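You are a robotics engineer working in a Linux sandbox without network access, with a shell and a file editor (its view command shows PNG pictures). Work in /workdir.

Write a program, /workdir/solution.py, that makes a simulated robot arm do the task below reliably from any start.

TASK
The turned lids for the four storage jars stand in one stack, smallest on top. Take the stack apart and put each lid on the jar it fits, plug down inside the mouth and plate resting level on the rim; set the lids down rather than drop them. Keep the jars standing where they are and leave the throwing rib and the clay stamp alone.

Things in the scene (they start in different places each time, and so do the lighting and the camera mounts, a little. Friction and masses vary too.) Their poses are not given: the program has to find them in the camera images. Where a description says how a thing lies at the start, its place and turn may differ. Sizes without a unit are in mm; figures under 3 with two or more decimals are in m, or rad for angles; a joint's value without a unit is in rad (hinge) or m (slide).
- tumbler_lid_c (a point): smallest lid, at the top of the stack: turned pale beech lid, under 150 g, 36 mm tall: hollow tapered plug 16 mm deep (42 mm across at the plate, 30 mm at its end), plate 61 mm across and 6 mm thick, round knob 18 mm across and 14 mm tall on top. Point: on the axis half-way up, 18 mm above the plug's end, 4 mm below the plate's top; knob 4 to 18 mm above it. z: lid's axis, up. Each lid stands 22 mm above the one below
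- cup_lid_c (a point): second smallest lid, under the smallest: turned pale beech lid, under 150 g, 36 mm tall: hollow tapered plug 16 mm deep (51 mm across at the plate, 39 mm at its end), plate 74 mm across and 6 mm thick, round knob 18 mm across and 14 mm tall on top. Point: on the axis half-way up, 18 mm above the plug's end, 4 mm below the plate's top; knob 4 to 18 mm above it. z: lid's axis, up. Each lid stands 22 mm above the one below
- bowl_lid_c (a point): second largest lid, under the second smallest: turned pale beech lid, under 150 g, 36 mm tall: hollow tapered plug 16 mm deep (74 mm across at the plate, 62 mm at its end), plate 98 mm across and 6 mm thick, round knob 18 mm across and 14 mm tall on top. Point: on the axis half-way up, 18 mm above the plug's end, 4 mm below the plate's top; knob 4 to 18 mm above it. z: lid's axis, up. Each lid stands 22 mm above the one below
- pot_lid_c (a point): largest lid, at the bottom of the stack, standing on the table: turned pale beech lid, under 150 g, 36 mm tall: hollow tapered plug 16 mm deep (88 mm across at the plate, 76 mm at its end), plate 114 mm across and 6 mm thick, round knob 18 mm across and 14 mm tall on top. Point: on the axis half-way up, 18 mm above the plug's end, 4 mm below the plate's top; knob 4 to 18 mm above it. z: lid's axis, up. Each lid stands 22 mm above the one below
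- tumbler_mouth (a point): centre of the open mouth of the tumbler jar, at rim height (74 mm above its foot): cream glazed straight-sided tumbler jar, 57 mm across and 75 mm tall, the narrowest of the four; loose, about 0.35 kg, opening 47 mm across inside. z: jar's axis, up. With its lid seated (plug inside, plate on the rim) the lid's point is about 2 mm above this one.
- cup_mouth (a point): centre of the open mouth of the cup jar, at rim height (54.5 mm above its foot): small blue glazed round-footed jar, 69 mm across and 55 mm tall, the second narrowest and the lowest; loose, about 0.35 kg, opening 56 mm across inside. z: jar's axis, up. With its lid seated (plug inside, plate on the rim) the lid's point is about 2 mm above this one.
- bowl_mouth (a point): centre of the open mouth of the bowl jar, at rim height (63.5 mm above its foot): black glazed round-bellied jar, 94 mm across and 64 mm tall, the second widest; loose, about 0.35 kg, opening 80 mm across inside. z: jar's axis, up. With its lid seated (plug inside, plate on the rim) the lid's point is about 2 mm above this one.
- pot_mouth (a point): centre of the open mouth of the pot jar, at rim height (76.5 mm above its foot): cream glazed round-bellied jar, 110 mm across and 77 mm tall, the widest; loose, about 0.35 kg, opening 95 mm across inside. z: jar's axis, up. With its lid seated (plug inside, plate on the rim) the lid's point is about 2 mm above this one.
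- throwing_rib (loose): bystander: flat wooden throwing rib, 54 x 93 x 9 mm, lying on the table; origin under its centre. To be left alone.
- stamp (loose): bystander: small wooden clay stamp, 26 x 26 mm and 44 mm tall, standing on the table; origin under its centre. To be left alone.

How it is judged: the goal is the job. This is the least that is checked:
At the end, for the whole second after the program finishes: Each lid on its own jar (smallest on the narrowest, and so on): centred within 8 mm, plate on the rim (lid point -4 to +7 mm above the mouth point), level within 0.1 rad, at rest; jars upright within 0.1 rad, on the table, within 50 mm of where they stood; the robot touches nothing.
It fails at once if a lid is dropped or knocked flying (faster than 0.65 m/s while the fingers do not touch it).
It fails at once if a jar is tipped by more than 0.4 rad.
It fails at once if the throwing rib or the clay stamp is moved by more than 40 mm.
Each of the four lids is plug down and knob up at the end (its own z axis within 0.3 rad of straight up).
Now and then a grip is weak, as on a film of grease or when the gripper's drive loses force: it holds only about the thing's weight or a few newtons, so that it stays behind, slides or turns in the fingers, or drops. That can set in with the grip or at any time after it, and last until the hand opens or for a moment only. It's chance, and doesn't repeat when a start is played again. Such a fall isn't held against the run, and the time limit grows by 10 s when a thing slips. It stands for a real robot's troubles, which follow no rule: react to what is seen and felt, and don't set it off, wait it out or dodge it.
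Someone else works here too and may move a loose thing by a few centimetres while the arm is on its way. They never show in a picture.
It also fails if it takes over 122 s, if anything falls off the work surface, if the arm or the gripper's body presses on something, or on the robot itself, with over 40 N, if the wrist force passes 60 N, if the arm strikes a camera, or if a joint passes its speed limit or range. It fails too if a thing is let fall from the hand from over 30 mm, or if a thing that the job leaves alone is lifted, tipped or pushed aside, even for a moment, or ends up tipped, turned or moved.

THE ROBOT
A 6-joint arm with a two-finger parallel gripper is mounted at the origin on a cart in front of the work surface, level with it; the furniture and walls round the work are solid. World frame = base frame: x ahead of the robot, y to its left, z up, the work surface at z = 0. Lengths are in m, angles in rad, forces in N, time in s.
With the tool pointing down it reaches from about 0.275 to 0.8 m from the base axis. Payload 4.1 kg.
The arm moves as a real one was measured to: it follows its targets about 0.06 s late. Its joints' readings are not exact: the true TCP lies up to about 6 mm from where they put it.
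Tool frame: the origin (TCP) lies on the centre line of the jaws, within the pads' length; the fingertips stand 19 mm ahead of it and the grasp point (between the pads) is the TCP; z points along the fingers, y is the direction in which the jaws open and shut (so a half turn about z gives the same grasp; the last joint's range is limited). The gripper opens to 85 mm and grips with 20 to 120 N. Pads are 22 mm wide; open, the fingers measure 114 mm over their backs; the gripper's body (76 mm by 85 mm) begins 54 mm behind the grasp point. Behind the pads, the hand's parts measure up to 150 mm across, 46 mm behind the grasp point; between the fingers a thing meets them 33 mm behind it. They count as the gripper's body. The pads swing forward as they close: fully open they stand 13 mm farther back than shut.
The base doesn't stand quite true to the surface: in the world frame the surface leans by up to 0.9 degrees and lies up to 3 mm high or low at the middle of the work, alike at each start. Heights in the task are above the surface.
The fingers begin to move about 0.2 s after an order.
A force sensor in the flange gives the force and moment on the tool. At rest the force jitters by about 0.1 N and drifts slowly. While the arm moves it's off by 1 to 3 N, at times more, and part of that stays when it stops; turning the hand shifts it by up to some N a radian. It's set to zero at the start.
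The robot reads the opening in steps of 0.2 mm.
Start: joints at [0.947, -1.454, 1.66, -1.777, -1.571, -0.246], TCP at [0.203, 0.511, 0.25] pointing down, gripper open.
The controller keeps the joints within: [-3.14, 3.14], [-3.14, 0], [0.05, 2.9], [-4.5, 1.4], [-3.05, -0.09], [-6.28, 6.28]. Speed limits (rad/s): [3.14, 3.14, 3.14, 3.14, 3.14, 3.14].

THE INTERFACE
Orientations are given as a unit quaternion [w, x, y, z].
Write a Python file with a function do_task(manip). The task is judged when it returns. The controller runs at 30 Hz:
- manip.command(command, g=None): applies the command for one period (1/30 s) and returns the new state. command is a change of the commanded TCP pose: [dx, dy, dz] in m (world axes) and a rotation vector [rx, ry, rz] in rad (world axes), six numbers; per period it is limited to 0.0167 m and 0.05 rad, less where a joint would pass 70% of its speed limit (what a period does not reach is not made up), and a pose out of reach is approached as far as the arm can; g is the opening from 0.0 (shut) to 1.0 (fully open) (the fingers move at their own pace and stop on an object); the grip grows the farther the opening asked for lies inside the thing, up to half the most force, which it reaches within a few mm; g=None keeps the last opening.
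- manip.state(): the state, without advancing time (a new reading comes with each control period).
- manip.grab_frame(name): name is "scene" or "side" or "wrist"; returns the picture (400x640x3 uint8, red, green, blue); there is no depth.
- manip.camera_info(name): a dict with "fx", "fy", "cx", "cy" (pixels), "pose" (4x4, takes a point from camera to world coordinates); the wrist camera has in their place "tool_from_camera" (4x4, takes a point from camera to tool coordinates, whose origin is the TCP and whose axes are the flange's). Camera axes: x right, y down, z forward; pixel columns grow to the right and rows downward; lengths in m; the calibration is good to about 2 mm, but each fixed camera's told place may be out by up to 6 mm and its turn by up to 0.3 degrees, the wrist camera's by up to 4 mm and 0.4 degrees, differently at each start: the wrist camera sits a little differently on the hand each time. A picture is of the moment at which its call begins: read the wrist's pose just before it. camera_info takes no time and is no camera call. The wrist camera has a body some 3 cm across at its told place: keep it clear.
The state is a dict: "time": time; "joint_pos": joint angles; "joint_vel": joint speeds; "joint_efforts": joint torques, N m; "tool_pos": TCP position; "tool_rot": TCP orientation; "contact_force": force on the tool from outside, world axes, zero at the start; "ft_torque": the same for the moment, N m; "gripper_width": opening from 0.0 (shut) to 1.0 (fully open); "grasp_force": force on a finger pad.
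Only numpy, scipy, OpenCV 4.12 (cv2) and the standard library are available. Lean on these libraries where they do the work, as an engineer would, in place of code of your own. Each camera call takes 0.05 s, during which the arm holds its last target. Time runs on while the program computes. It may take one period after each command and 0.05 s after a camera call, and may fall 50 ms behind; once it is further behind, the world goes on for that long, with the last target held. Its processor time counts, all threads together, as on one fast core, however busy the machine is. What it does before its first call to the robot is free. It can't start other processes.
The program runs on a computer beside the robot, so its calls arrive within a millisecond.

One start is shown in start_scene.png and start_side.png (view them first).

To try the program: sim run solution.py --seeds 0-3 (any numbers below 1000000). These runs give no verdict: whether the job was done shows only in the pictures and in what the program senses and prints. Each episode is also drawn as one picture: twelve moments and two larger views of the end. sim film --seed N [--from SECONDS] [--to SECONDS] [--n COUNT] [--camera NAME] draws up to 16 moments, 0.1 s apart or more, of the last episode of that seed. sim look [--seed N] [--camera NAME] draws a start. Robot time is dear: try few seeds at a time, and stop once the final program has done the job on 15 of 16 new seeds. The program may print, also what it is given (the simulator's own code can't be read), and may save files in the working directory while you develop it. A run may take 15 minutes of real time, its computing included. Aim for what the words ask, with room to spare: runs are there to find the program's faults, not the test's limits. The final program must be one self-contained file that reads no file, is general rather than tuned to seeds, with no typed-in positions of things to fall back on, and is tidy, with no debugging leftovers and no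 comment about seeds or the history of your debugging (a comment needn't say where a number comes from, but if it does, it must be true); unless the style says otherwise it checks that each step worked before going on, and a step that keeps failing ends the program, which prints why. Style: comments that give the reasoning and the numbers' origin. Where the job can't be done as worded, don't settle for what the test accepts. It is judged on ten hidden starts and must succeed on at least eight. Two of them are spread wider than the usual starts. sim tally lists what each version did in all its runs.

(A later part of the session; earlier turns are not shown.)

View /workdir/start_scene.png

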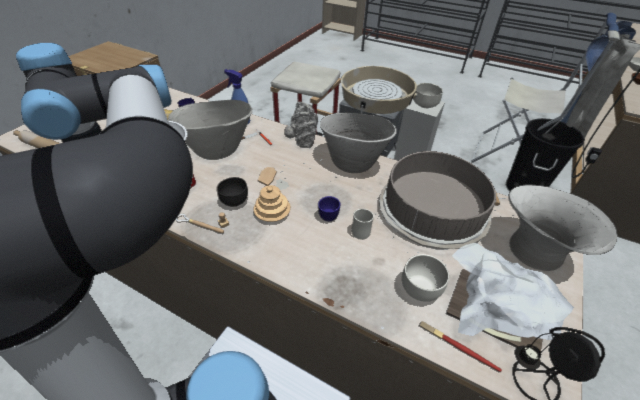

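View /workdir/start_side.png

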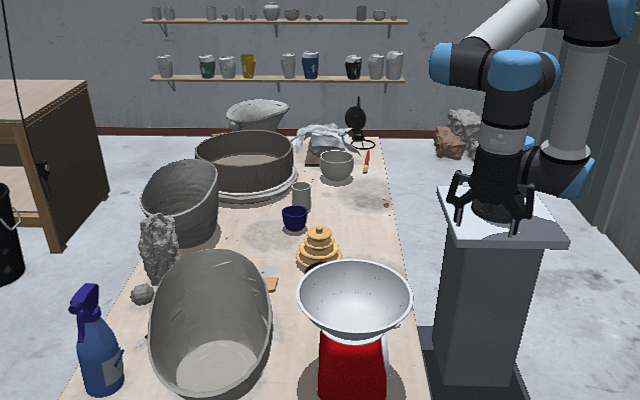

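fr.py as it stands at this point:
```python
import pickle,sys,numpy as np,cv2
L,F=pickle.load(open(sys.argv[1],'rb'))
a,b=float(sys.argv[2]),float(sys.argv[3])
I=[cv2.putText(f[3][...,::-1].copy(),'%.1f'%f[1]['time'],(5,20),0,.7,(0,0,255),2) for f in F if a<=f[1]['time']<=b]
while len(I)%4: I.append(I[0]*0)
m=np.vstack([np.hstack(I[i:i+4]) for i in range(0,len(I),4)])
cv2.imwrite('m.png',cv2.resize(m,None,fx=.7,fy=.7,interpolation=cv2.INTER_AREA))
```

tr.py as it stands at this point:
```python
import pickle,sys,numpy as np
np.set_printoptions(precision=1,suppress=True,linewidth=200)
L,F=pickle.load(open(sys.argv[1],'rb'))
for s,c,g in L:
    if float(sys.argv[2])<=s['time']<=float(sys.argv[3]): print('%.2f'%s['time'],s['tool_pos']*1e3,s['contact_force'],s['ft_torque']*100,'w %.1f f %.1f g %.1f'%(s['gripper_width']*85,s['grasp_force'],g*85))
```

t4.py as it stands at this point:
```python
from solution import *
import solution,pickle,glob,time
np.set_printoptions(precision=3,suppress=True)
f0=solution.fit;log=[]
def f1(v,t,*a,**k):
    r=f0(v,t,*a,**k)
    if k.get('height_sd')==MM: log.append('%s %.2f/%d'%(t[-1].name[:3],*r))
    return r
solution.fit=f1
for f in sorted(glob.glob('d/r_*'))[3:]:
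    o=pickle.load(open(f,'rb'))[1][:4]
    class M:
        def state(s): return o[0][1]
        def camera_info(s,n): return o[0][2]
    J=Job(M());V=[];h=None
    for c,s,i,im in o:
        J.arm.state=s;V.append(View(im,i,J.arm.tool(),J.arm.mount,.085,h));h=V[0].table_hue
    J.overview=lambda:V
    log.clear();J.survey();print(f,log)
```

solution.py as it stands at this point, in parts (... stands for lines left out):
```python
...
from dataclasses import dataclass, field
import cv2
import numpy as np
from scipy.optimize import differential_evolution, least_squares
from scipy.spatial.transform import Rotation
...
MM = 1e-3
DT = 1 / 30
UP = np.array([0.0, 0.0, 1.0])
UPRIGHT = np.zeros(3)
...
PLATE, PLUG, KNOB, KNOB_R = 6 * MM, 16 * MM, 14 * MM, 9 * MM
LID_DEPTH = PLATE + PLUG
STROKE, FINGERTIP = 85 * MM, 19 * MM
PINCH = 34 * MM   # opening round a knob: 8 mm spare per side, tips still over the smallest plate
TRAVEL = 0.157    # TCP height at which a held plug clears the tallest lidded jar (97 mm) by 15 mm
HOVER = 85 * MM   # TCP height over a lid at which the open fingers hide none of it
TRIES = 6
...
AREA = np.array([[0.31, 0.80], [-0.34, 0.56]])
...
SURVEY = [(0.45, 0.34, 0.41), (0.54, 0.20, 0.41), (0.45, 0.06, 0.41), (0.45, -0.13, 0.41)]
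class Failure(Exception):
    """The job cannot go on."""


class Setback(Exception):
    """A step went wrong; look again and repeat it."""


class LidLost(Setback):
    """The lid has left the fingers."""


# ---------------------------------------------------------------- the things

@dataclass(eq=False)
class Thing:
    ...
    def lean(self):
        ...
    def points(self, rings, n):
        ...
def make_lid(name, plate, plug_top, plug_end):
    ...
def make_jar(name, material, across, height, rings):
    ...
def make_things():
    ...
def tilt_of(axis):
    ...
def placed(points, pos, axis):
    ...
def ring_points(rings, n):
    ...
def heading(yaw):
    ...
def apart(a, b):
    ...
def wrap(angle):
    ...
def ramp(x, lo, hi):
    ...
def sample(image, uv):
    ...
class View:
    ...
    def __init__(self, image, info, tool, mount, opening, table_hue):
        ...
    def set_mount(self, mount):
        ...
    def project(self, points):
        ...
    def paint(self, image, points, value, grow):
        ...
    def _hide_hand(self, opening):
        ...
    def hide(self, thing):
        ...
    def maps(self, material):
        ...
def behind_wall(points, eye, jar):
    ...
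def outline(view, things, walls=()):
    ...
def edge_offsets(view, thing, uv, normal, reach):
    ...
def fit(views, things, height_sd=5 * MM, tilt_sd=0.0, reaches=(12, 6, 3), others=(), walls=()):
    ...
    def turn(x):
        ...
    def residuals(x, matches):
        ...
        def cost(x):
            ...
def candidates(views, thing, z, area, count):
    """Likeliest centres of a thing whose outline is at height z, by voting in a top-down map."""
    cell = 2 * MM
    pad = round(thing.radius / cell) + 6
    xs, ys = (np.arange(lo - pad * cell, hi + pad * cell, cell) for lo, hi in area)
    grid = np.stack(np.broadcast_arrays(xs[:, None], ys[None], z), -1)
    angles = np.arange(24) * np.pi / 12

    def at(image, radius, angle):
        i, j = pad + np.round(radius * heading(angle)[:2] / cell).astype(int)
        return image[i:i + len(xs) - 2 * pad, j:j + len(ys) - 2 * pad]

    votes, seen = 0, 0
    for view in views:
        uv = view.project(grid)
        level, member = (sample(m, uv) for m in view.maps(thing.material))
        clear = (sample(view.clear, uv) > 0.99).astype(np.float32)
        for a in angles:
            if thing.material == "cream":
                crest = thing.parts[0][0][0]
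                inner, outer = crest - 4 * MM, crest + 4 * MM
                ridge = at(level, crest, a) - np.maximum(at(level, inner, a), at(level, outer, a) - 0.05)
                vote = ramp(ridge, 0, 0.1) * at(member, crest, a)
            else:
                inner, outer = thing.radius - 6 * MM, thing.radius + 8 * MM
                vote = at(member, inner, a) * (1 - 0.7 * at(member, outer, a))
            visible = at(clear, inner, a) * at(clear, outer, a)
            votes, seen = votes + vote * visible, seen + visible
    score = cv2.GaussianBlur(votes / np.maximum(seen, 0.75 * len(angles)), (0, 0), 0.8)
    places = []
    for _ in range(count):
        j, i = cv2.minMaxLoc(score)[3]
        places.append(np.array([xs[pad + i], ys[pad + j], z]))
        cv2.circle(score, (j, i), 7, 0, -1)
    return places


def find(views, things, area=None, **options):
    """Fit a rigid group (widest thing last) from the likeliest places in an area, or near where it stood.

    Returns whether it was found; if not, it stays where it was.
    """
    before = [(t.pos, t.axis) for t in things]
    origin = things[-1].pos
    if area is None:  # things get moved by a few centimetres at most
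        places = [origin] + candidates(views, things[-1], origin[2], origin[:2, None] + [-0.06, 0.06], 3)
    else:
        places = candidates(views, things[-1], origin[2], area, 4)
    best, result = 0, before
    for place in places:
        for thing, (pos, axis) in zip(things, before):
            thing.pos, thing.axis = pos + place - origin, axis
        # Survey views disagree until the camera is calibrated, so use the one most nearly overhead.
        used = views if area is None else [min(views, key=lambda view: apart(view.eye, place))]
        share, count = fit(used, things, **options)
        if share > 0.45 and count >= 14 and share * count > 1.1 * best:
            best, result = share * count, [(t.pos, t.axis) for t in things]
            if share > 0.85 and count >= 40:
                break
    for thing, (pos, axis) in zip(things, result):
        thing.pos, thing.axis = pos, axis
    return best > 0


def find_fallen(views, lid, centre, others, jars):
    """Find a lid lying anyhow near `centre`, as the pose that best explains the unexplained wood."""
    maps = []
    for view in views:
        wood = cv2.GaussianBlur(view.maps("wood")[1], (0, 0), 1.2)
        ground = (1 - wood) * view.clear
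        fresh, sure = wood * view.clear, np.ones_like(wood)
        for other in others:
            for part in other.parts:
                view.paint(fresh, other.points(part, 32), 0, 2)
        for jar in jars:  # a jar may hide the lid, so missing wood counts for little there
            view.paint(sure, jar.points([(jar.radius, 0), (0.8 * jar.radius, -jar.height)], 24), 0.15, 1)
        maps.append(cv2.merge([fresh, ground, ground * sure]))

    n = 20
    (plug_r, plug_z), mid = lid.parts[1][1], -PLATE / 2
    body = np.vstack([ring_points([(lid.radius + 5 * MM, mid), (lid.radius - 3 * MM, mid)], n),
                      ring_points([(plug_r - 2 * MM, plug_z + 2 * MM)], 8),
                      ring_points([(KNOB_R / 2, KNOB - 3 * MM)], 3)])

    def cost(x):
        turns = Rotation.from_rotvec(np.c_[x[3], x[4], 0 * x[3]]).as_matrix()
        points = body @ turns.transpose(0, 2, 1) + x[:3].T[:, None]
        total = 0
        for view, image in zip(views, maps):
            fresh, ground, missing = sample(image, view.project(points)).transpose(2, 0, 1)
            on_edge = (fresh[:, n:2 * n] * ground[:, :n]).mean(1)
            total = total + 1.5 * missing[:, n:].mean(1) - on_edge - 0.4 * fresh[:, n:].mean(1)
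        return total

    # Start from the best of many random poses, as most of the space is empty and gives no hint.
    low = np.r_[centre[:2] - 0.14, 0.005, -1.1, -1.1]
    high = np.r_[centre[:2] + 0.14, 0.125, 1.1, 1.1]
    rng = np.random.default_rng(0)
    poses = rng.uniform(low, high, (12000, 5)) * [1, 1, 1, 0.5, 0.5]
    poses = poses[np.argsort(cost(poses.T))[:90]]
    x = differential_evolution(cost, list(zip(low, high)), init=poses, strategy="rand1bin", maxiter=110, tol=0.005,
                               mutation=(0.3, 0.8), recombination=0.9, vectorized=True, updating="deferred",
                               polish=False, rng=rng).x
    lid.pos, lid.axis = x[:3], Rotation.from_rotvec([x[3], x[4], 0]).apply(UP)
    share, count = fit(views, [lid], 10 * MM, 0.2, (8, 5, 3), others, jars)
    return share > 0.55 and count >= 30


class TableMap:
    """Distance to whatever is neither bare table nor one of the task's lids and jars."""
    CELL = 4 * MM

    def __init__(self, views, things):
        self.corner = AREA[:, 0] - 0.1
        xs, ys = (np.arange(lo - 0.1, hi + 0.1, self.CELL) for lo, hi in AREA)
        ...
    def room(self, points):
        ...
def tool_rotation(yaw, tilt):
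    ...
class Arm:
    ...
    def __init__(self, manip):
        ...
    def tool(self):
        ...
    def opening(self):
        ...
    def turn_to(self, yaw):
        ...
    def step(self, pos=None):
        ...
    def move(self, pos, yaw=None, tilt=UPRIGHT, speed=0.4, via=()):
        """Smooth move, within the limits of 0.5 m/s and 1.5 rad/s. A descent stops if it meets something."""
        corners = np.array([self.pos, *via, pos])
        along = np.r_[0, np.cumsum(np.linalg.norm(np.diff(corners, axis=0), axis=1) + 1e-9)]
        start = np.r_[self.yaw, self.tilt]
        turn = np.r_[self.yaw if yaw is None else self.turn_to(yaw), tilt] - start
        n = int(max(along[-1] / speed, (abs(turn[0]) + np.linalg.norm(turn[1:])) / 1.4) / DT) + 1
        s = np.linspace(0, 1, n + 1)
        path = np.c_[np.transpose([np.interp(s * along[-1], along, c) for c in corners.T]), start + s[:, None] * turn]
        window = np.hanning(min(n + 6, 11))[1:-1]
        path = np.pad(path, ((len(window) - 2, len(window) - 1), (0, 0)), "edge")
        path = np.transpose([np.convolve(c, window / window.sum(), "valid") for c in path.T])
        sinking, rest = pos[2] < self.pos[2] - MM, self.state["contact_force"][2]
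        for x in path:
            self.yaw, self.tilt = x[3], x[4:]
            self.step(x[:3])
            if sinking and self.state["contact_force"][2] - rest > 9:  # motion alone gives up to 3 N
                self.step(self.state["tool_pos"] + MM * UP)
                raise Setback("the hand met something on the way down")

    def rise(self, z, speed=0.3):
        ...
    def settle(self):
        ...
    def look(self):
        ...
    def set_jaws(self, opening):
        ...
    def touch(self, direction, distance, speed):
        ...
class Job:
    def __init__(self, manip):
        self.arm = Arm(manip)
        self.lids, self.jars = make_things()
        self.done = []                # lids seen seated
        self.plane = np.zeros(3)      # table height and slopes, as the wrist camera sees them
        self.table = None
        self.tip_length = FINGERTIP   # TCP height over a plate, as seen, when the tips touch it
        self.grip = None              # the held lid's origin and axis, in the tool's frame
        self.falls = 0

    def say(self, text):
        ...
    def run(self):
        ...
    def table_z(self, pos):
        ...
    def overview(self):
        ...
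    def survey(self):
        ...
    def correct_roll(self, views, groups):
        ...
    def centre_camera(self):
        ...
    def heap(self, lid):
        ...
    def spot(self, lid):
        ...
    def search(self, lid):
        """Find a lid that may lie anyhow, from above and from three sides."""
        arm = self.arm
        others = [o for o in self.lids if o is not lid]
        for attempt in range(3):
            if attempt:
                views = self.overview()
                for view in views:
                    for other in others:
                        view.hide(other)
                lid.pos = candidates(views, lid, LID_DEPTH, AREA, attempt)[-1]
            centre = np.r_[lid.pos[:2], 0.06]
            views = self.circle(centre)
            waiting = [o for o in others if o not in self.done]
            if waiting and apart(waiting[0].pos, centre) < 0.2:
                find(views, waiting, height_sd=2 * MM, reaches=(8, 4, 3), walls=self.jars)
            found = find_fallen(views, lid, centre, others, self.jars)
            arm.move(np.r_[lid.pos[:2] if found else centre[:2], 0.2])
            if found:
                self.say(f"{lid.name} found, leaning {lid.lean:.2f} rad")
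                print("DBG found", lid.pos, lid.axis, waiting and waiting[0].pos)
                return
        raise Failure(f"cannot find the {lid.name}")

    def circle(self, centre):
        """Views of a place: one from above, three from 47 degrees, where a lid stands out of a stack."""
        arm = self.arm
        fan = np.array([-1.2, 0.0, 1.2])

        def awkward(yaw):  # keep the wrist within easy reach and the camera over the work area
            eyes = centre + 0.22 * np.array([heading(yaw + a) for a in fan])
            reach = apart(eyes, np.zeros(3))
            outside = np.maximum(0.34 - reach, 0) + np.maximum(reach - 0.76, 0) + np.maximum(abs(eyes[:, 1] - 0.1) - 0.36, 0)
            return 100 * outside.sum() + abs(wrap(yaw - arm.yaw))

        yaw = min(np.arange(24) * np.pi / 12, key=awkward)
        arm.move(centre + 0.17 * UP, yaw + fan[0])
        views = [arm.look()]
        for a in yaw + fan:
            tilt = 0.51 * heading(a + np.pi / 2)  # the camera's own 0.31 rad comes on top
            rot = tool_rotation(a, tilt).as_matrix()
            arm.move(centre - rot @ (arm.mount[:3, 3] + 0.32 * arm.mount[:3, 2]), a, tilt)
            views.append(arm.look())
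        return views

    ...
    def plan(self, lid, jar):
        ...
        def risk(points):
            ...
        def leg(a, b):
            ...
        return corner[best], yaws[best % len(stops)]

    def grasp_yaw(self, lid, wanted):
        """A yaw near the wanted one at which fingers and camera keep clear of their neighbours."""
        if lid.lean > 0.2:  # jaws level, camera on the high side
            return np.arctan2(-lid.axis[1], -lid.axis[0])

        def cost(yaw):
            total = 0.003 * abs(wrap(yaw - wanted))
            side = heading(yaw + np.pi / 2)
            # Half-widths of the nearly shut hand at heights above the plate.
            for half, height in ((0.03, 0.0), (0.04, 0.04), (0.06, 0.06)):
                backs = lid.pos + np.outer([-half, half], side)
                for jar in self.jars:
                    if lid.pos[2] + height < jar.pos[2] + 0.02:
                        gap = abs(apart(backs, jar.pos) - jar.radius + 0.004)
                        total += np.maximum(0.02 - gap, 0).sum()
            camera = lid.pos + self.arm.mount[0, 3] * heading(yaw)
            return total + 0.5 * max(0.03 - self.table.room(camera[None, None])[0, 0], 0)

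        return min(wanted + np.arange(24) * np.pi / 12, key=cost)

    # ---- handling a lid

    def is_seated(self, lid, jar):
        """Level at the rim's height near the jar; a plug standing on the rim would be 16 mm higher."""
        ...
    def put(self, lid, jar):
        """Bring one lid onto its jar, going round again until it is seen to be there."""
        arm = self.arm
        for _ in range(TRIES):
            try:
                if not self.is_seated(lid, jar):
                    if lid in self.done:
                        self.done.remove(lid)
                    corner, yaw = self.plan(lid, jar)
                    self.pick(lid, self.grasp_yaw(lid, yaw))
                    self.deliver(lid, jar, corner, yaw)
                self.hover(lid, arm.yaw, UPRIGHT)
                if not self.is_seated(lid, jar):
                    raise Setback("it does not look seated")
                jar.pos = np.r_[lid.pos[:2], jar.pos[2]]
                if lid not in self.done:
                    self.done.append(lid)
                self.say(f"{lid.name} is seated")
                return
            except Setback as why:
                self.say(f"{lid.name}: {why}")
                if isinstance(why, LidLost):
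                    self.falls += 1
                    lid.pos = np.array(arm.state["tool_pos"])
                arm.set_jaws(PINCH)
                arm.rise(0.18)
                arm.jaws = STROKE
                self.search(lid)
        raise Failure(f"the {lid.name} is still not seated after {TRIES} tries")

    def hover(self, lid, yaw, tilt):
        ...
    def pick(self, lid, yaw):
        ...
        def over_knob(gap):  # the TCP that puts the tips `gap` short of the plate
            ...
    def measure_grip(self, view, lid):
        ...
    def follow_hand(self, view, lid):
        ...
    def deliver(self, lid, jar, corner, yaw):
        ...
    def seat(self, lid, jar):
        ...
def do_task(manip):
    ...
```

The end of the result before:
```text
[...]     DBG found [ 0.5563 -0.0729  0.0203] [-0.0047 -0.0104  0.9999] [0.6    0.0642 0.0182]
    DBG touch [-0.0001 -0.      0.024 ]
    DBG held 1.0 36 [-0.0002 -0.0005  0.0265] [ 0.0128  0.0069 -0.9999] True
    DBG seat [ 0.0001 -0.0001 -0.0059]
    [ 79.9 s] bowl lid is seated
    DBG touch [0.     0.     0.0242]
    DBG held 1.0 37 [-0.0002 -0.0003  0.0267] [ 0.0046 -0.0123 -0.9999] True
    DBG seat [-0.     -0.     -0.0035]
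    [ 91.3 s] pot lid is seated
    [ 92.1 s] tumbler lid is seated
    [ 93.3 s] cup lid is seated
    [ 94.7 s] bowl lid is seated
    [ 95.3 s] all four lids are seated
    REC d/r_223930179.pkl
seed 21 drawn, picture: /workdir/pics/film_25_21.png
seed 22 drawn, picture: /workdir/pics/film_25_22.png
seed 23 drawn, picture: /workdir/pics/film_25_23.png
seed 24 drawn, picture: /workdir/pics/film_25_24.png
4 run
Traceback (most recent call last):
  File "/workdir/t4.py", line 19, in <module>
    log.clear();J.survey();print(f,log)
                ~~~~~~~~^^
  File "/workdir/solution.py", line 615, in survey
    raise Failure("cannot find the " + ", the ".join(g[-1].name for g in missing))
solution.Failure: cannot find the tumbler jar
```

```bash
cd /workdir; python3 fr.py d/r_223811642.pkl 10 30; cp m.png m1.png; python3 fr.py d/r_223851214.pkl 12 26;  cp m.png m2.png; python3 fr.py d/r_223995602.pkl 66 80; python3 -c "
import cv2,numpy as np,pickle
F=pickle.load(open('d/r_223008587.pkl','rb'))[1]
cv2.imwrite('m2.png',np.vstack([cv2.imread('m2.png'),cv2.imread('m.png'),cv2.resize(np.hstack([f[3][...,::-1] for f in F[:4]]),None,fx=.7,fy=.7)]))"; python3 tr.py d/r_223851214.pkl 23.3 23.9
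```

View /workdir/m1.png

View /workdir/m2.png

```text
23.30 [621.7  -1.5 122.3] [ 0.5 -1.   1.2] [ 0.2 -1.3  1.8] w 34.1 f 0.0 g 34.0
23.33 [621.8  -1.5 119.9] [ 1.2 -1.   1.7] [ 0.8  1.6 -0. ] w 34.1 f 0.0 g 34.0
23.37 [621.8  -1.5 116.6] [ 0.2 -0.8  1.7] [ 1.6 -0.5  2.5] w 34.1 f 0.0 g 34.0
23.40 [621.7  -1.5 112.4] [ 0.3 -0.5  1.2] [ 0.  -1.2  0.8] w 34.1 f 0.0 g 34.0
23.43 [621.6  -1.5 107.9] [ 0.4 -0.6  2. ] [1.4 1.4 0.7] w 34.1 f 0.0 g 34.0
23.47 [621.4  -1.5 103. ] [ 0.5 -0.6  1.3] [2.9 2.7 1.1] w 34.1 f 0.0 g 34.0
23.50 [621.3  -1.5  98. ] [ 0.4 -1.   0.3] [ 2.2 -0.4  1.2] w 34.1 f 0.0 g 34.0
23.53 [621.2  -1.5  93.1] [-0.4 -1.1  0.5] [0.8 1.1 1. ] w 34.1 f 0.0 g 34.0
23.57 [621.1  -1.5  88.2] [-0.2 -0.1  0.2] [0.  0.8 1.1] w 34.1 f 0.0 g 34.0
23.60 [621.1  -1.5  83.4] [0.3 0.4 0.3] [ 2.8  1.7 -0.2] w 34.1 f 0.0 g 34.0
23.63 [620.9  -1.5  78.8] [-0.4  0.4 -0.4] [2.2 2.2 2.1] w 34.1 f 0.0 g 34.0
23.67 [620.8  -1.5  74.7] [-1.   0.6  0.4] [20.4 19.2  3.3] w 34.1 f 0.0 g 34.0
23.70 [620.7  -1.2  71.4] [-10.3  11.6   9. ] [213.4 163.1  13.1] w 34.1 f 0.0 g 34.0
23.73 [620.5  -0.6  69.7] [-3.6  9.1 -1.7] [175.   78.1  18.5] w 34.1 f 0.0 g 34.0
23.77 [620.   -0.6  70.1] [-0.1 -0.5 -0.8] [-3.7  9.3  0.1] w 34.1 f 0.0 g 34.0
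23.80 [620.4  -0.9  71.5] [-0.4  0.1  1.3] [11.5  9.9  0.9] w 34.1 f 0.0 g 34.0
23.83 [620.6  -1.   72.4] [ 0.2 -0.2  0.2] [11.7  1.9  2.8] w 34.1 f 0.0 g 34.0
23.87 [620.6  -1.   73.2] [ 0.3 -1.  -1.3] [-0.1  1.   3.7] w 34.1 f 0.0 g 34.0
23.90 [620.4  -1.1  74.8] [-0.2 -0.3 -2. ] [ 0.5 -0.6  1.4] w 34.1 f 0.0 g 34.0
```

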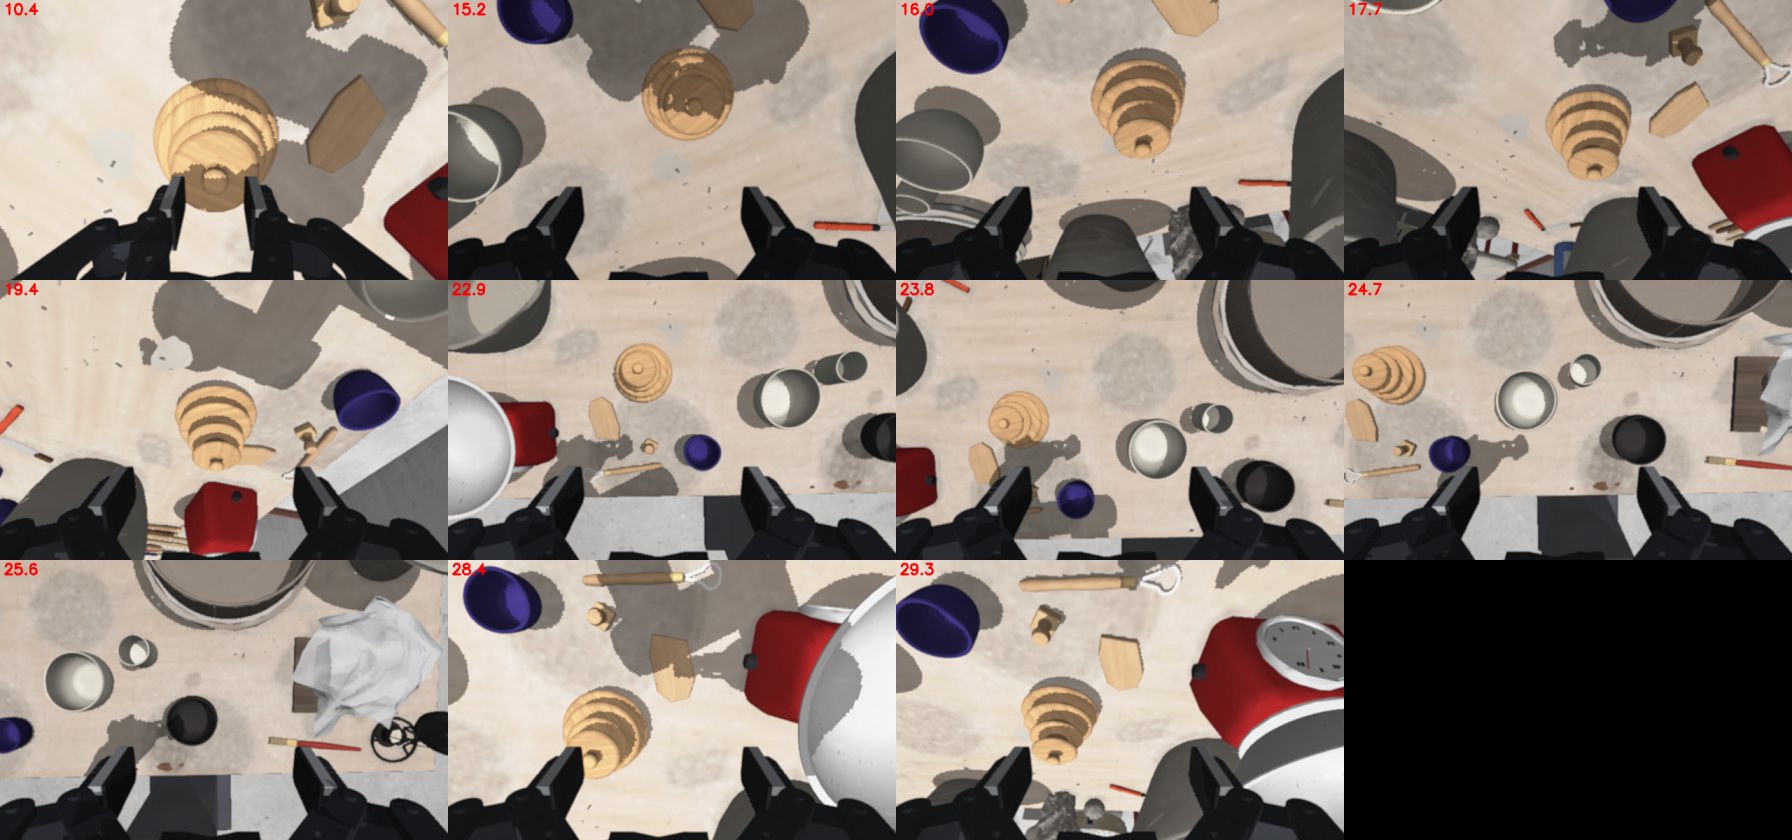

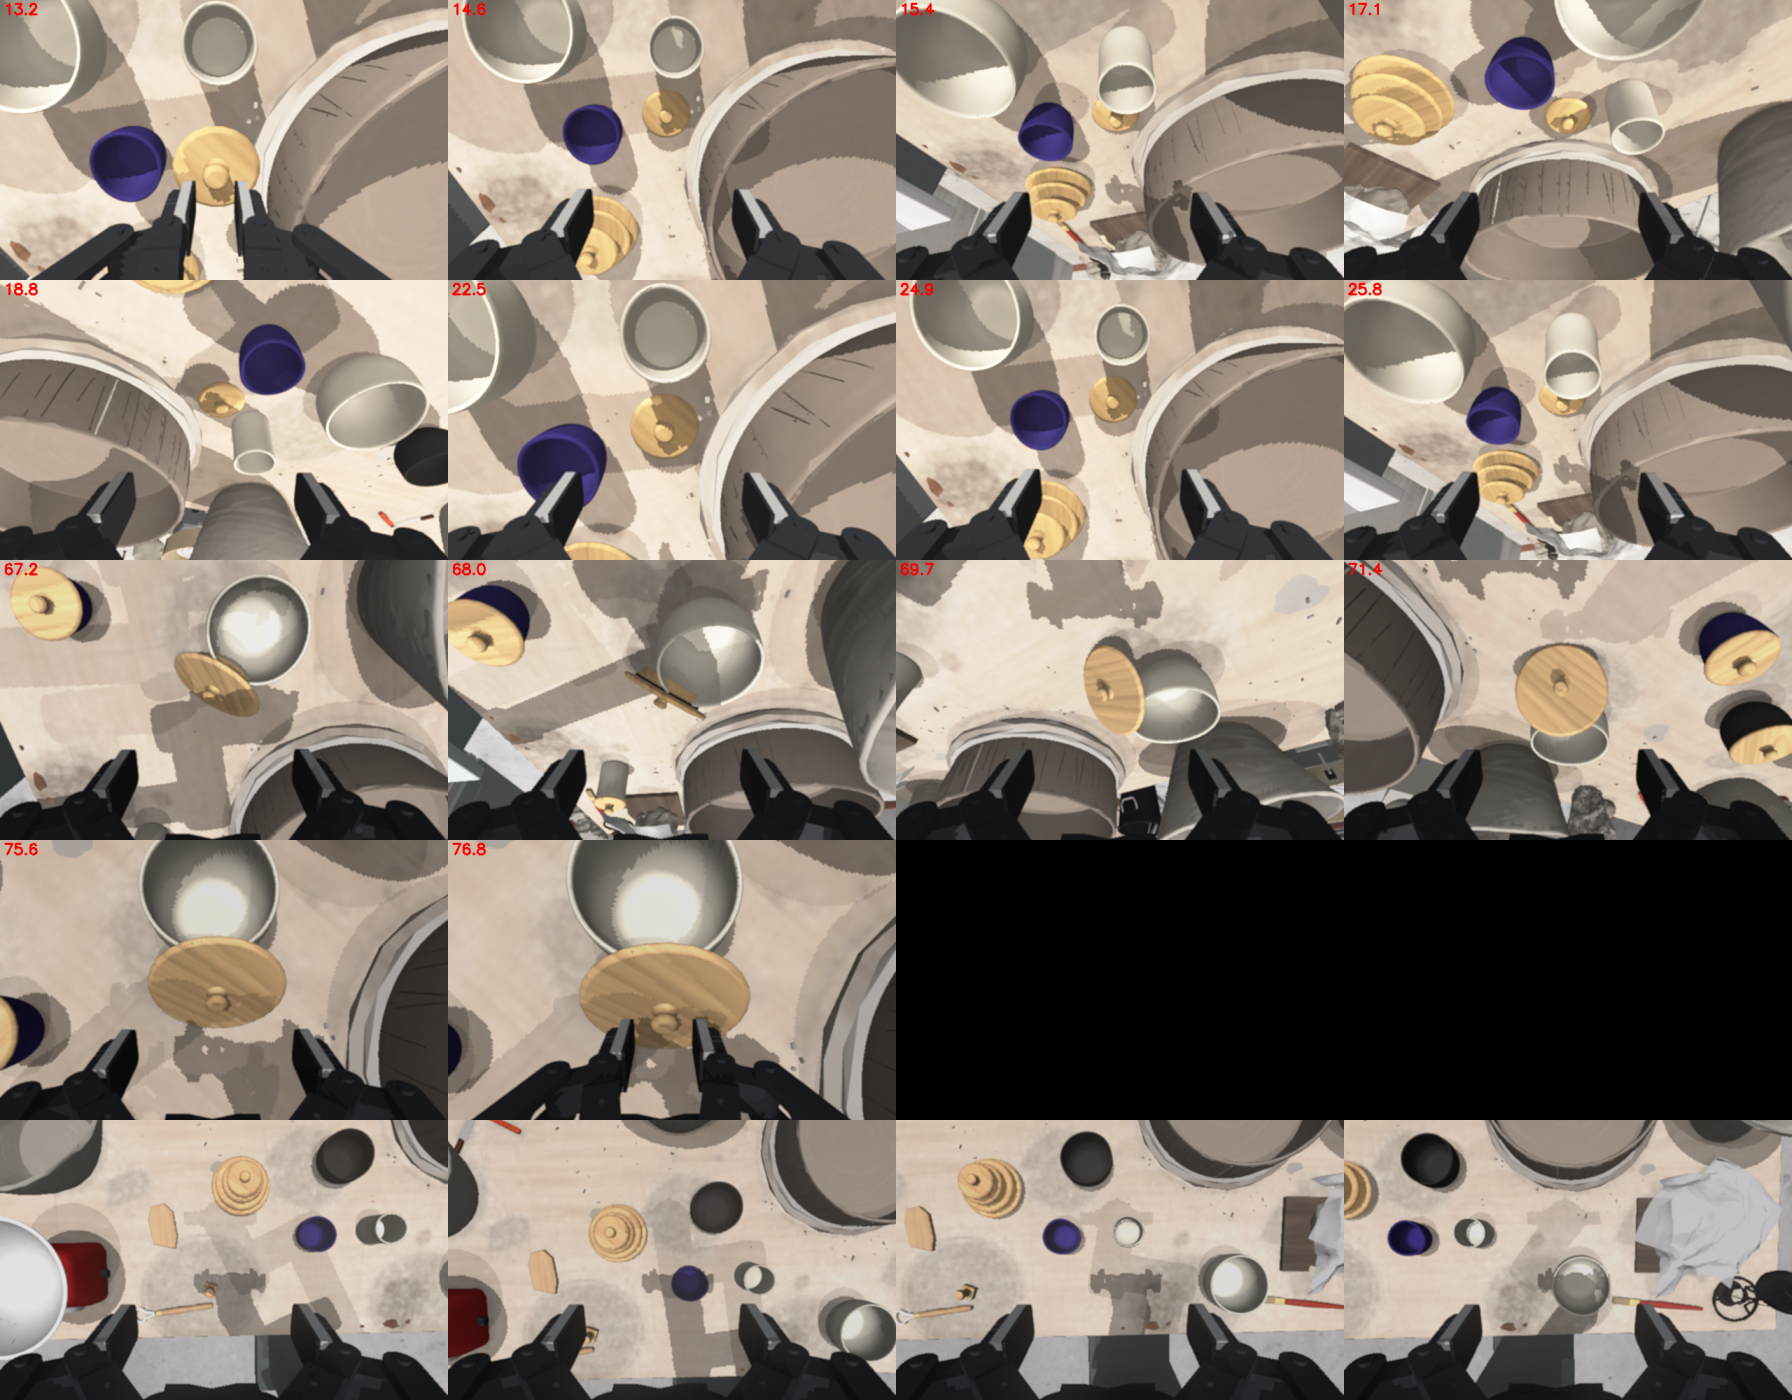

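```bash
cd /workdir; python3 - <<'E'
s=open('solution.py').read()
def rep(a,b):
    global s
    assert s.count(a)==1,a
    s=s.replace(a,b)
# ---- voting
a=s.index("    votes, seen = 0, 0\n");b=s.index("    places = []\n    for _ in range(count)")
s=s[:a]+'''    total, weight = 0, 0
    for view in views:
        uv = view.project(grid)
        level, member, hue = (sample(m, uv) for m in (*view.maps(thing.material), view.hue))
        clear = (sample(view.clear, uv) > 0.99).astype(np.float32)
        votes, seen = 0, 0
        for a in angles:
            if thing.material == "cream":  # a bright crest, and glaze greyer than the table outside it
                crest = thing.parts[0][0][0]
                inner, outer = crest - 4 * MM, crest + 4 * MM
                ridge = at(level, crest, a) - np.maximum(at(level, inner, a), at(level, outer, a) - 0.05)
                greyer = at(hue, outer + 2 * MM, a) - at(hue, crest, a)
                vote = (ramp(ridge, 0, 0.1) + ramp(greyer, 0.01, 0.04)) * at(member, crest, a) * at(member, inner, a)
            else:
                inner, outer = thing.radius - 6 * MM, thing.radius + 8 * MM
                vote = at(member, inner, a) * (1 - 0.7 * at(member, outer, a))
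            visible = at(clear, inner, a) * at(clear, outer, a)
            votes, seen = votes + vote * visible, seen + visible
        # Views disagree by a few millimetres, so each one's peaks are widened before they are added.
        total += cv2.dilate(votes, np.ones((5, 5))) + votes if len(views) > 1 else votes
        weight += seen
    score = cv2.GaussianBlur(total / np.maximum(weight, 0.75 * len(angles)), (0, 0), 0.8)
'''+s[b:]
rep("""    for place in places:
        for thing, (pos, axis) in zip(things, before):
            thing.pos, thing.axis = pos + place - origin, axis
        # Survey views disagree until the camera is calibrated, so use the one most nearly overhead.
        used = views if area is None else [min(views, key=lambda view: apart(view.eye, place))]
""","""    for place, used in trials:
        for thing, (pos, axis) in zip(things, before):
            thing.pos, thing.axis = pos + place - origin, axis
""")
rep("""    else:
        places = candidates(views, things[-1], origin[2], area, 4)
""","""        trials = [(place, views) for place in places]
    else:  # survey views disagree until the camera is calibrated, so try the two nearest one by one
        trials = [(place, [view]) for place in candidates(views, things[-1], origin[2], area, 4)
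                  for view in sorted(views, key=lambda view: apart(view.eye, place))[:2]]
""")
# ---- fallen lid
a=s.index("    # Start from the best of many random poses");b=s.index("class TableMap")
s=s[:a]+'''    # Most poses meet no wood and give no hint, so start from the best of many: some drawn anywhere,
    # some about the places where a lid comes to rest. Several small searches miss less than one large.
    low = np.r_[centre[:2] - 0.14, 0.005, -1.3, -1.3]
    high = np.r_[centre[:2] + 0.14, 0.125, 1.3, 1.3]
    rng = np.random.default_rng(0)
    rests = [o.pos + LID_DEPTH * UP for o in others] + [jar.pos + PLATE * UP for jar in jars]
    rests = np.c_[rests, np.zeros((len(rests), 2))]
    draws = [rng.uniform(low, high, (5000, 5)) * [1, 1, 1, spread, spread] for spread in (0.2, 0.6, 1.0)]
    draws.insert(0, np.clip(rng.normal(np.repeat(rests, 300, 0), [0.008, 0.008, 0.003, 0.1, 0.1]), low, high))
    best, pose = 0, None
    for poses in draws:
        x = differential_evolution(cost, list(zip(low, high)), init=poses[np.argsort(cost(poses.T))[:40]],
                                   strategy="randtobest1bin", maxiter=60, recombination=0.9, polish=False,
                                   vectorized=True, updating="deferred", rng=rng).x
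        lid.pos, lid.axis = x[:3], Rotation.from_rotvec([x[3], x[4], 0]).apply(UP)
        share, count = fit(views, [lid], 10 * MM, 0.2, (8, 5, 3), others, jars)
        print("DBG fallen", round(share, 2), count, lid.pos, round(lid.lean, 2))
        if share > 0.55 and count >= 30 and share * count > best:
            best, pose = share * count, (lid.pos, lid.axis)
    if pose:
        lid.pos, lid.axis = pose
    return pose is not None


'''+s[b:]
a=s.index("            if attempt:\n                views = self.overview()");b=s.index("            views = self.circle(centre)")
s=s[:a]+'''            if attempt:  # it has rolled away: look for wood where the table used to be bare
                views = self.overview()
                for view in views:
                    for other in others:
                        view.hide(other)
                places = np.array(candidates(views, lid, LID_DEPTH, AREA, 30))
                places = places[self.table.room(places[None])[0] > 0.015]
                if len(places) < attempt:
                    break
                lid.pos = places[attempt - 1]
            centre = np.r_[lid.pos[:2], 0.06]
'''+s[b:]
a=s.index("        def cost(yaw):\n            total = 0.003");b=s.index("        return min(wanted + np.arange")
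s=s[:a]+'''        # Half-widths of the nearly shut hand at heights above the plate.
        half, height = np.array([(-0.06, 0.06), (-0.045, 0.04), (-0.03, 0), (0.03, 0), (0.045, 0.04), (0.06, 0.06)]).T

        def cost(yaw):
            total = 0.003 * abs(wrap(yaw - wanted))
            total += sum(0.1 * ramp(np.cos(2 * (yaw - bad)), 0.3, 1) for bad in self.bumps)
            backs = lid.pos + np.outer(half, heading(yaw + np.pi / 2))
            for jar in self.jars:
                gap = abs(apart(backs, jar.pos) - jar.radius + 0.004)
                total += np.maximum(0.02 - gap, 0) @ (lid.pos[2] + height < jar.pos[2] + 0.02)
            camera = lid.pos + np.outer([0.06, 0.09], heading(yaw))
            room = self.table.room(np.vstack([backs, camera])[None])[0]
            return total + 0.5 * np.maximum(0.025 - room, 0).sum()

'''+s[b:]
rep("""        self.falls = 0
""","""        self.bumps = []               # yaws at which the hand could not get down to the present lid
        self.falls = 0
""")
rep("""class LidLost(Setback):""","""class Bump(Setback):
    \"\"\"The hand met something on its way down.\"\"\"


class LidLost(Setback):""")
rep("""raise Setback("the hand met something on the way down")""","""raise Bump("the hand met something on the way down")""")
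rep("""                if isinstance(why, LidLost):
""","""                if isinstance(why, Bump):
                    self.bumps.append(arm.yaw)
                if isinstance(why, LidLost):
""")
rep("""        arm = self.arm
        for _ in range(TRIES):
            try:
                if not self.is_seated""","""        arm = self.arm
        self.bumps = []
        for _ in range(TRIES):
            try:
                if not self.is_seated""")
open('solution.py','w').write(s)
E
cat > t8.py <<'E'
from solution import *
import solution,pickle,glob,time,sys
np.set_printoptions(precision=3,suppress=True)
f0=solution.fit;log=[]
def f1(v,t,*a,**k):
    r=f0(v,t,*a,**k)
    if k.get('height_sd')==MM: log.append('%s %.2f/%d'%(t[-1].name[:3],*r))
    return r
solution.fit=f1
maps=[]
for f in sorted(glob.glob('d/r_*'))[3:]:
    L,o=pickle.load(open(f,'rb'))
    class M:
        def state(s): return o[0][1]
        def camera_info(s,n): return o[0][2]
    J=Job(M());A=J.arm
    def view(n):
        c,s,i,im=o[n];A.state=s;v=View(im,i,A.tool(),A.mount,A.opening,A.table_hue);A.table_hue=v.table_hue;return v
    J.overview=lambda:[view(n) for n in range(4)]
    log.clear();t=time.time();J.survey();print(f,log,'%.1f'%(time.time()-t))
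    it=iter((4,5));A.look=lambda:view(next(it));A.move=lambda *a,**k:None;J.centre_camera()
    im=cv2.cvtColor(np.clip(J.table.distance*4000+(J.table.distance>0)*90,0,255).astype(np.uint8),8);im=cv2.resize(im,None,fx=1.5,fy=1.5)
    px=lambda p:tuple(int(x) for x in ((p[:2]-J.table.corner)/.004*1.5)[::-1])
    for l,j in zip(J.lids,J.jars):
        c,y=J.plan(l,j);cv2.polylines(im,[np.array([px(l.pos),px(c),px(j.pos-.077*heading(y)),px(j.pos)])],False,(0,0,255))
        cv2.circle(im,px(j.pos),int(j.radius/.004*1.5),(255,0,0))
    maps.append(im[30:-40,20:-20])
    # searches
    tilt=[abs(Rotation.from_quat(x[1]['tool_rot'],scalar_first=True).as_matrix()[2,2])<.88 for x in o]
    k=0;last=-9
    rel=[L[i][0]['time'] for i in range(1,len(L)) if L[i][2]>.35 and L[i-1][2]==0 and .15<L[i][0]['gripper_width']<.23]
    for n in range(6,len(o)-3):
        if not tilt[n] and all(tilt[n+1:n+4]) and 'f' in sys.argv:
            lo=[x for x in o[:n] if .35<x[1]['gripper_width']<.45 and x[1]['time']<o[n][1]['time']]
            print('  search at %.1f'%o[n][1]['time'])
            k=sum(r<o[n][1]['time'] for r in rel)+{'223593779':0}.get(f[4:13],0)
            if f[4:13]=='223995602' and o[n][1]['time']>35:k+=1
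            if f[4:13]=='223851214' and o[n][1]['time']>30:break
            if f[4:13]=='223811642' and o[n][1]['time']>20:break
            for a in range(k): J.lids[a].pos=J.jars[a].pos+PLATE*UP
            V=[view(n+a) for a in range(4)];c=np.r_[V[0].tool[:2,3],.06]
            w=J.lids[k+1:]
            if w and apart(w[0].pos,c)<.2: find(V,w,height_sd=2*MM,reaches=(8,4,3),walls=J.jars)
            t=time.time();print('  ->',k,find_fallen(V,J.lids[k],c,[l for l in J.lids if l is not J.lids[k]],J.jars),'%.1f s'%(time.time()-t))
while len(maps)%5:maps.append(maps[0]*0)
cv2.imwrite('m.png',np.vstack([np.hstack(maps[i:i+5]) for i in range(0,len(maps),5)]))
E
OMP_NUM_THREADS=1 python3 t8.py f | grep -vE "DBG (roll|offset)|^ \["
```

View /workdir/m.png

```text
d/r_222953468.pkl ['tum 0.80/51', 'tum 0.69/44', 'tum 0.00/0', 'tum 0.00/0', 'tum 0.00/0', 'tum 0.00/0', 'tum 0.15/8', 'tum 0.00/0', 'cup 0.94/60', 'bow 1.00/68', 'pot 0.63/36', 'pot 0.67/43', 'pot 0.00/0', 'pot 0.00/0', 'pot 0.00/0', 'pot 0.00/0', 'pot 0.00/0', 'pot 0.00/0', 'pot 1.00/81'] 0.9
d/r_222955367.pkl ['tum 0.94/60', 'cup 1.00/64', 'bow 1.00/66', 'pot 0.98/63', 'pot 1.00/64'] 0.8
d/r_222955430.pkl ['tum 0.98/63', 'cup 0.83/53', 'cup 0.87/59', 'bow 1.00/68', 'pot 0.97/62', 'pot 0.97/77'] 0.8
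d/r_223008587.pkl ['tum 0.64/41', 'tum 0.70/45', 'tum 0.00/0', 'tum 0.00/0', 'tum 0.00/0', 'tum 0.00/0', 'tum 0.14/9', 'tum 0.00/0', 'cup 0.85/56', 'cup 0.94/62', 'bow 1.00/68', 'pot 0.75/48', 'pot 0.64/36', 'pot 0.00/0', 'pot 0.00/0', 'pot 0.21/8', 'pot 0.21/8', 'pot 0.00/0', 'pot 0.00/0', 'pot 1.00/82'] 0.9
  search at 44.9
DBG fallen 0.14 16 [0.492 0.14  0.065] 0.74
DBG fallen 0.92 253 [0.604 0.293 0.021] 0.02
DBG fallen 0.92 253 [0.604 0.293 0.021] 0.02
DBG fallen 0.91 252 [0.604 0.293 0.021] 0.02
  -> 3 True 0.7 s
d/r_223135745.pkl ['tum 0.72/46', 'tum 0.67/43', 'tum 0.00/0', 'tum 0.00/0', 'tum 0.26/9', 'tum 0.00/0', 'tum 0.00/0', 'tum 0.00/0', 'cup 1.00/64', 'bow 1.00/58', 'pot 0.86/55', 'pot 1.00/64'] 0.8
d/r_223136287.pkl ['tum 0.75/48', 'tum 0.54/19', 'tum 0.17/11', 'tum 0.00/0', 'tum 0.00/0', 'tum 0.14/9', 'tum 0.20/13', 'tum 0.20/13', 'cup 0.83/53', 'cup 0.97/57', 'bow 0.91/60', 'pot 0.91/58', 'pot 1.00/64'] 0.8
d/r_223140973.pkl ['tum 0.44/28', 'tum 0.70/45', 'tum 0.00/0', 'tum 0.00/0', 'tum 0.09/5', 'tum 0.00/0', 'tum 0.00/0', 'tum 0.17/11', 'cup 0.95/61', 'bow 1.00/68', 'pot 0.95/61', 'pot 1.00/85'] 0.8
d/r_223222796.pkl ['tum 1.00/64', 'cup 0.85/56', 'cup 1.00/68', 'bow 1.00/68', 'pot 0.88/56', 'pot 1.00/64'] 0.8
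  search at 23.4
DBG fallen 0.98 99 [ 0.493 -0.167  0.063] 0.04
DBG fallen 0.98 99 [ 0.493 -0.167  0.063] 0.04
DBG fallen 0.98 99 [ 0.493 -0.167  0.063] 0.04
DBG fallen 0.99 99 [ 0.493 -0.167  0.063] 0.04
  -> 1 True 0.6 s
d/r_223237570.pkl ['tum 0.80/51', 'tum 0.94/60', 'cup 0.62/40', 'cup 0.91/62', 'bow 0.97/66', 'pot 0.74/37', 'pot 0.77/49', 'pot 0.00/0', 'pot 0.00/0', 'pot 0.00/0', 'pot 0.00/0', 'pot 0.00/0', 'pot 0.00/0', 'pot 1.00/82'] 0.8
d/r_223244599.pkl ['tum 0.67/43', 'tum 0.89/57', 'cup 0.95/63', 'bow 1.00/52', 'pot 1.00/64', 'pot 1.00/64'] 0.8
d/r_223251741.pkl ['tum 0.30/19', 'tum 0.89/57', 'cup 0.92/59', 'bow 1.00/66', 'pot 0.89/57', 'pot 1.00/64'] 0.7
d/r_223319117.pkl ['tum 0.73/47', 'tum 0.50/32', 'tum 0.00/0', 'tum 0.00/0', 'tum 0.00/0', 'tum 0.00/0', 'tum 0.17/11', 'tum 0.00/0', 'cup 0.84/54', 'cup 1.00/68', 'bow 1.00/68', 'pot 0.94/60', 'pot 1.00/83'] 0.8
d/r_223593779.pkl ['tum 0.92/59', 'cup 1.00/68', 'bow 0.93/63', 'pot 0.89/57', 'pot 0.97/66'] 0.8
  search at 15.0
DBG fallen 0.97 83 [0.652 0.193 0.058] 0.85
DBG fallen 0.99 299 [0.618 0.084 0.024] 0.01
DBG fallen 0.99 299 [0.618 0.084 0.024] 0.01
DBG fallen 0.99 300 [0.618 0.084 0.024] 0.01
  -> 0 True 0.6 s
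  search at 28.6
DBG fallen 0.95 19 [0.634 0.145 0.055] 0.28
DBG fallen 0.72 196 [0.626 0.039 0.023] 0.02
DBG fallen 0.72 196 [0.626 0.039 0.023] 0.02
DBG fallen 0.72 196 [0.626 0.039 0.023] 0.02
  -> 0 True 0.6 s
  search at 65.7
DBG fallen 1.0 251 [ 0.553 -0.021  0.07 ] 0.01
DBG fallen 1.0 251 [ 0.553 -0.021  0.07 ] 0.01
DBG fallen 1.0 251 [ 0.553 -0.021  0.07 ] 0.01
DBG fallen 1.0 251 [ 0.553 -0.021  0.07 ] 0.01
  -> 2 True 0.6 s
d/r_223615727.pkl ['tum 1.00/64', 'cup 0.85/56', 'cup 1.00/68', 'bow 1.00/68', 'pot 0.88/56', 'pot 1.00/64'] 0.8
  search at 34.9
DBG fallen 0.97 114 [ 0.494 -0.168  0.042] 0.02
DBG fallen 0.97 113 [ 0.494 -0.168  0.042] 0.02
DBG fallen 0.97 113 [ 0.494 -0.168  0.042] 0.02
DBG fallen 0.47 37 [ 0.492 -0.166  0.021] 1.16
  -> 2 True 0.6 s
  search at 62.0
DBG fallen 0.14 26 [0.594 0.03  0.042] 1.33
DBG fallen 0.96 234 [ 0.557 -0.028  0.021] 0.01
DBG fallen 0.96 234 [ 0.557 -0.028  0.021] 0.01
DBG fallen 0.96 234 [ 0.557 -0.028  0.021] 0.01
  -> 3 True 0.6 s
d/r_223811642.pkl ['tum 0.75/48', 'tum 0.81/52', 'tum 0.00/0', 'tum 0.00/0', 'tum 0.00/0', 'tum 0.00/0', 'tum 0.00/0', 'tum 0.00/0', 'cup 0.99/67', 'bow 1.00/68', 'pot 0.98/63', 'pot 1.00/67'] 0.8
  search at 15.2
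DBG fallen 0.9 153 [0.552 0.387 0.088] 0.04
DBG fallen 0.5 121 [0.475 0.475 0.007] 0.14
DBG fallen 0.49 117 [0.475 0.475 0.007] 0.14
DBG fallen 0.48 113 [0.475 0.475 0.007] 0.14
  -> 0 True 0.6 s
  search at 28.4
d/r_223851214.pkl ['tum 1.00/64', 'cup 0.91/58', 'bow 1.00/68', 'pot 0.80/51', 'pot 0.83/53', 'pot 0.11/7', 'pot 0.12/8', 'pot 0.00/0', 'pot 0.00/0', 'pot 0.00/0', 'pot 0.19/8', 'pot 1.00/64'] 0.8
  search at 14.6
DBG fallen 0.0 0 [ 0.477 -0.119  0.038] 0.39
DBG fallen 0.98 269 [ 0.622 -0.001  0.023] 0.01
DBG fallen 0.98 269 [ 0.622 -0.001  0.023] 0.01
DBG fallen 0.98 269 [ 0.622 -0.001  0.023] 0.01
  -> 0 True 0.6 s
  search at 24.9
DBG fallen 0.0 0 [ 0.481 -0.115  0.034] 0.13
DBG fallen 0.99 267 [ 0.622 -0.001  0.023] 0.01
DBG fallen 0.99 267 [ 0.622 -0.001  0.023] 0.01
DBG fallen 0.99 267 [ 0.622 -0.001  0.023] 0.01
  -> 0 True 0.6 s
  search at 35.2
d/r_223930179.pkl ['tum 0.64/41', 'tum 0.62/40', 'tum 0.22/14', 'tum 0.22/14', 'tum 0.00/0', 'tum 0.00/0', 'tum 0.00/0', 'tum 0.20/13', 'cup 0.79/52', 'cup 1.00/53', 'bow 1.00/66', 'pot 1.00/64', 'pot 0.99/82'] 0.8
  search at 16.0
DBG fallen 0.0 0 [0.559 0.312 0.07 ] 1.19
DBG fallen 0.93 226 [0.442 0.211 0.02 ] 0.04
DBG fallen 0.93 226 [0.442 0.211 0.02 ] 0.04
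DBG fallen 0.93 227 [0.442 0.211 0.02 ] 0.04
  -> 0 True 0.6 s
  search at 38.7
DBG fallen 0.98 99 [0.594 0.065 0.064] 0.02
DBG fallen 0.98 99 [0.594 0.065 0.064] 0.02
DBG fallen 0.98 99 [0.594 0.065 0.064] 0.02
DBG fallen 0.7 90 [0.622 0.072 0.05 ] 0.93
  -> 1 True 0.7 s
  search at 64.9
DBG fallen 0.0 0 [ 0.503 -0.157  0.06 ] 0.22
DBG fallen 0.96 246 [ 0.556 -0.073  0.02 ] 0.01
DBG fallen 0.96 246 [ 0.556 -0.073  0.02 ] 0.01
DBG fallen 0.96 245 [ 0.556 -0.073  0.02 ] 0.01
  -> 2 True 0.6 s
d/r_223995602.pkl ['tum 0.64/41', 'tum 0.48/31', 'tum 0.00/0', 'tum 0.20/13', 'tum 0.20/13', 'tum 0.22/13', 'tum 0.00/0', 'tum 0.00/0', 'cup 0.85/58', 'bow 1.00/66', 'pot 1.00/64', 'pot 0.97/69'] 0.8
  search at 28.9
DBG fallen 0.93 256 [0.46  0.217 0.058] 0.01
DBG fallen 0.93 256 [0.46  0.217 0.058] 0.01
DBG fallen 0.93 257 [0.46  0.217 0.058] 0.01
DBG fallen 0.93 257 [0.46  0.217 0.058] 0.01
  -> 1 True 0.6 s
  search at 42.1
DBG fallen 0.99 129 [0.572 0.044 0.042] 0.04
DBG fallen 0.99 128 [0.572 0.044 0.042] 0.04
DBG fallen 0.99 129 [0.572 0.044 0.042] 0.04
DBG fallen 0.98 129 [0.572 0.044 0.042] 0.04
  -> 2 True 0.6 s
  search at 67.2
DBG fallen 0.13 25 [0.635 0.113 0.017] 1.23
DBG fallen 0.83 245 [0.616 0.097 0.049] 0.96
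DBG fallen 0.83 244 [0.616 0.097 0.049] 0.96
DBG fallen 0.83 245 [0.616 0.097 0.049] 0.96
  -> 3 True 0.6 s
  search at 80.8
DBG fallen 0.82 237 [0.616 0.098 0.049] 0.95
DBG fallen 0.81 235 [0.616 0.098 0.049] 0.95
DBG fallen 0.82 236 [0.616 0.098 0.049] 0.95
DBG fallen 0.81 236 [0.616 0.098 0.049] 0.95
  -> 3 True 0.7 s
```

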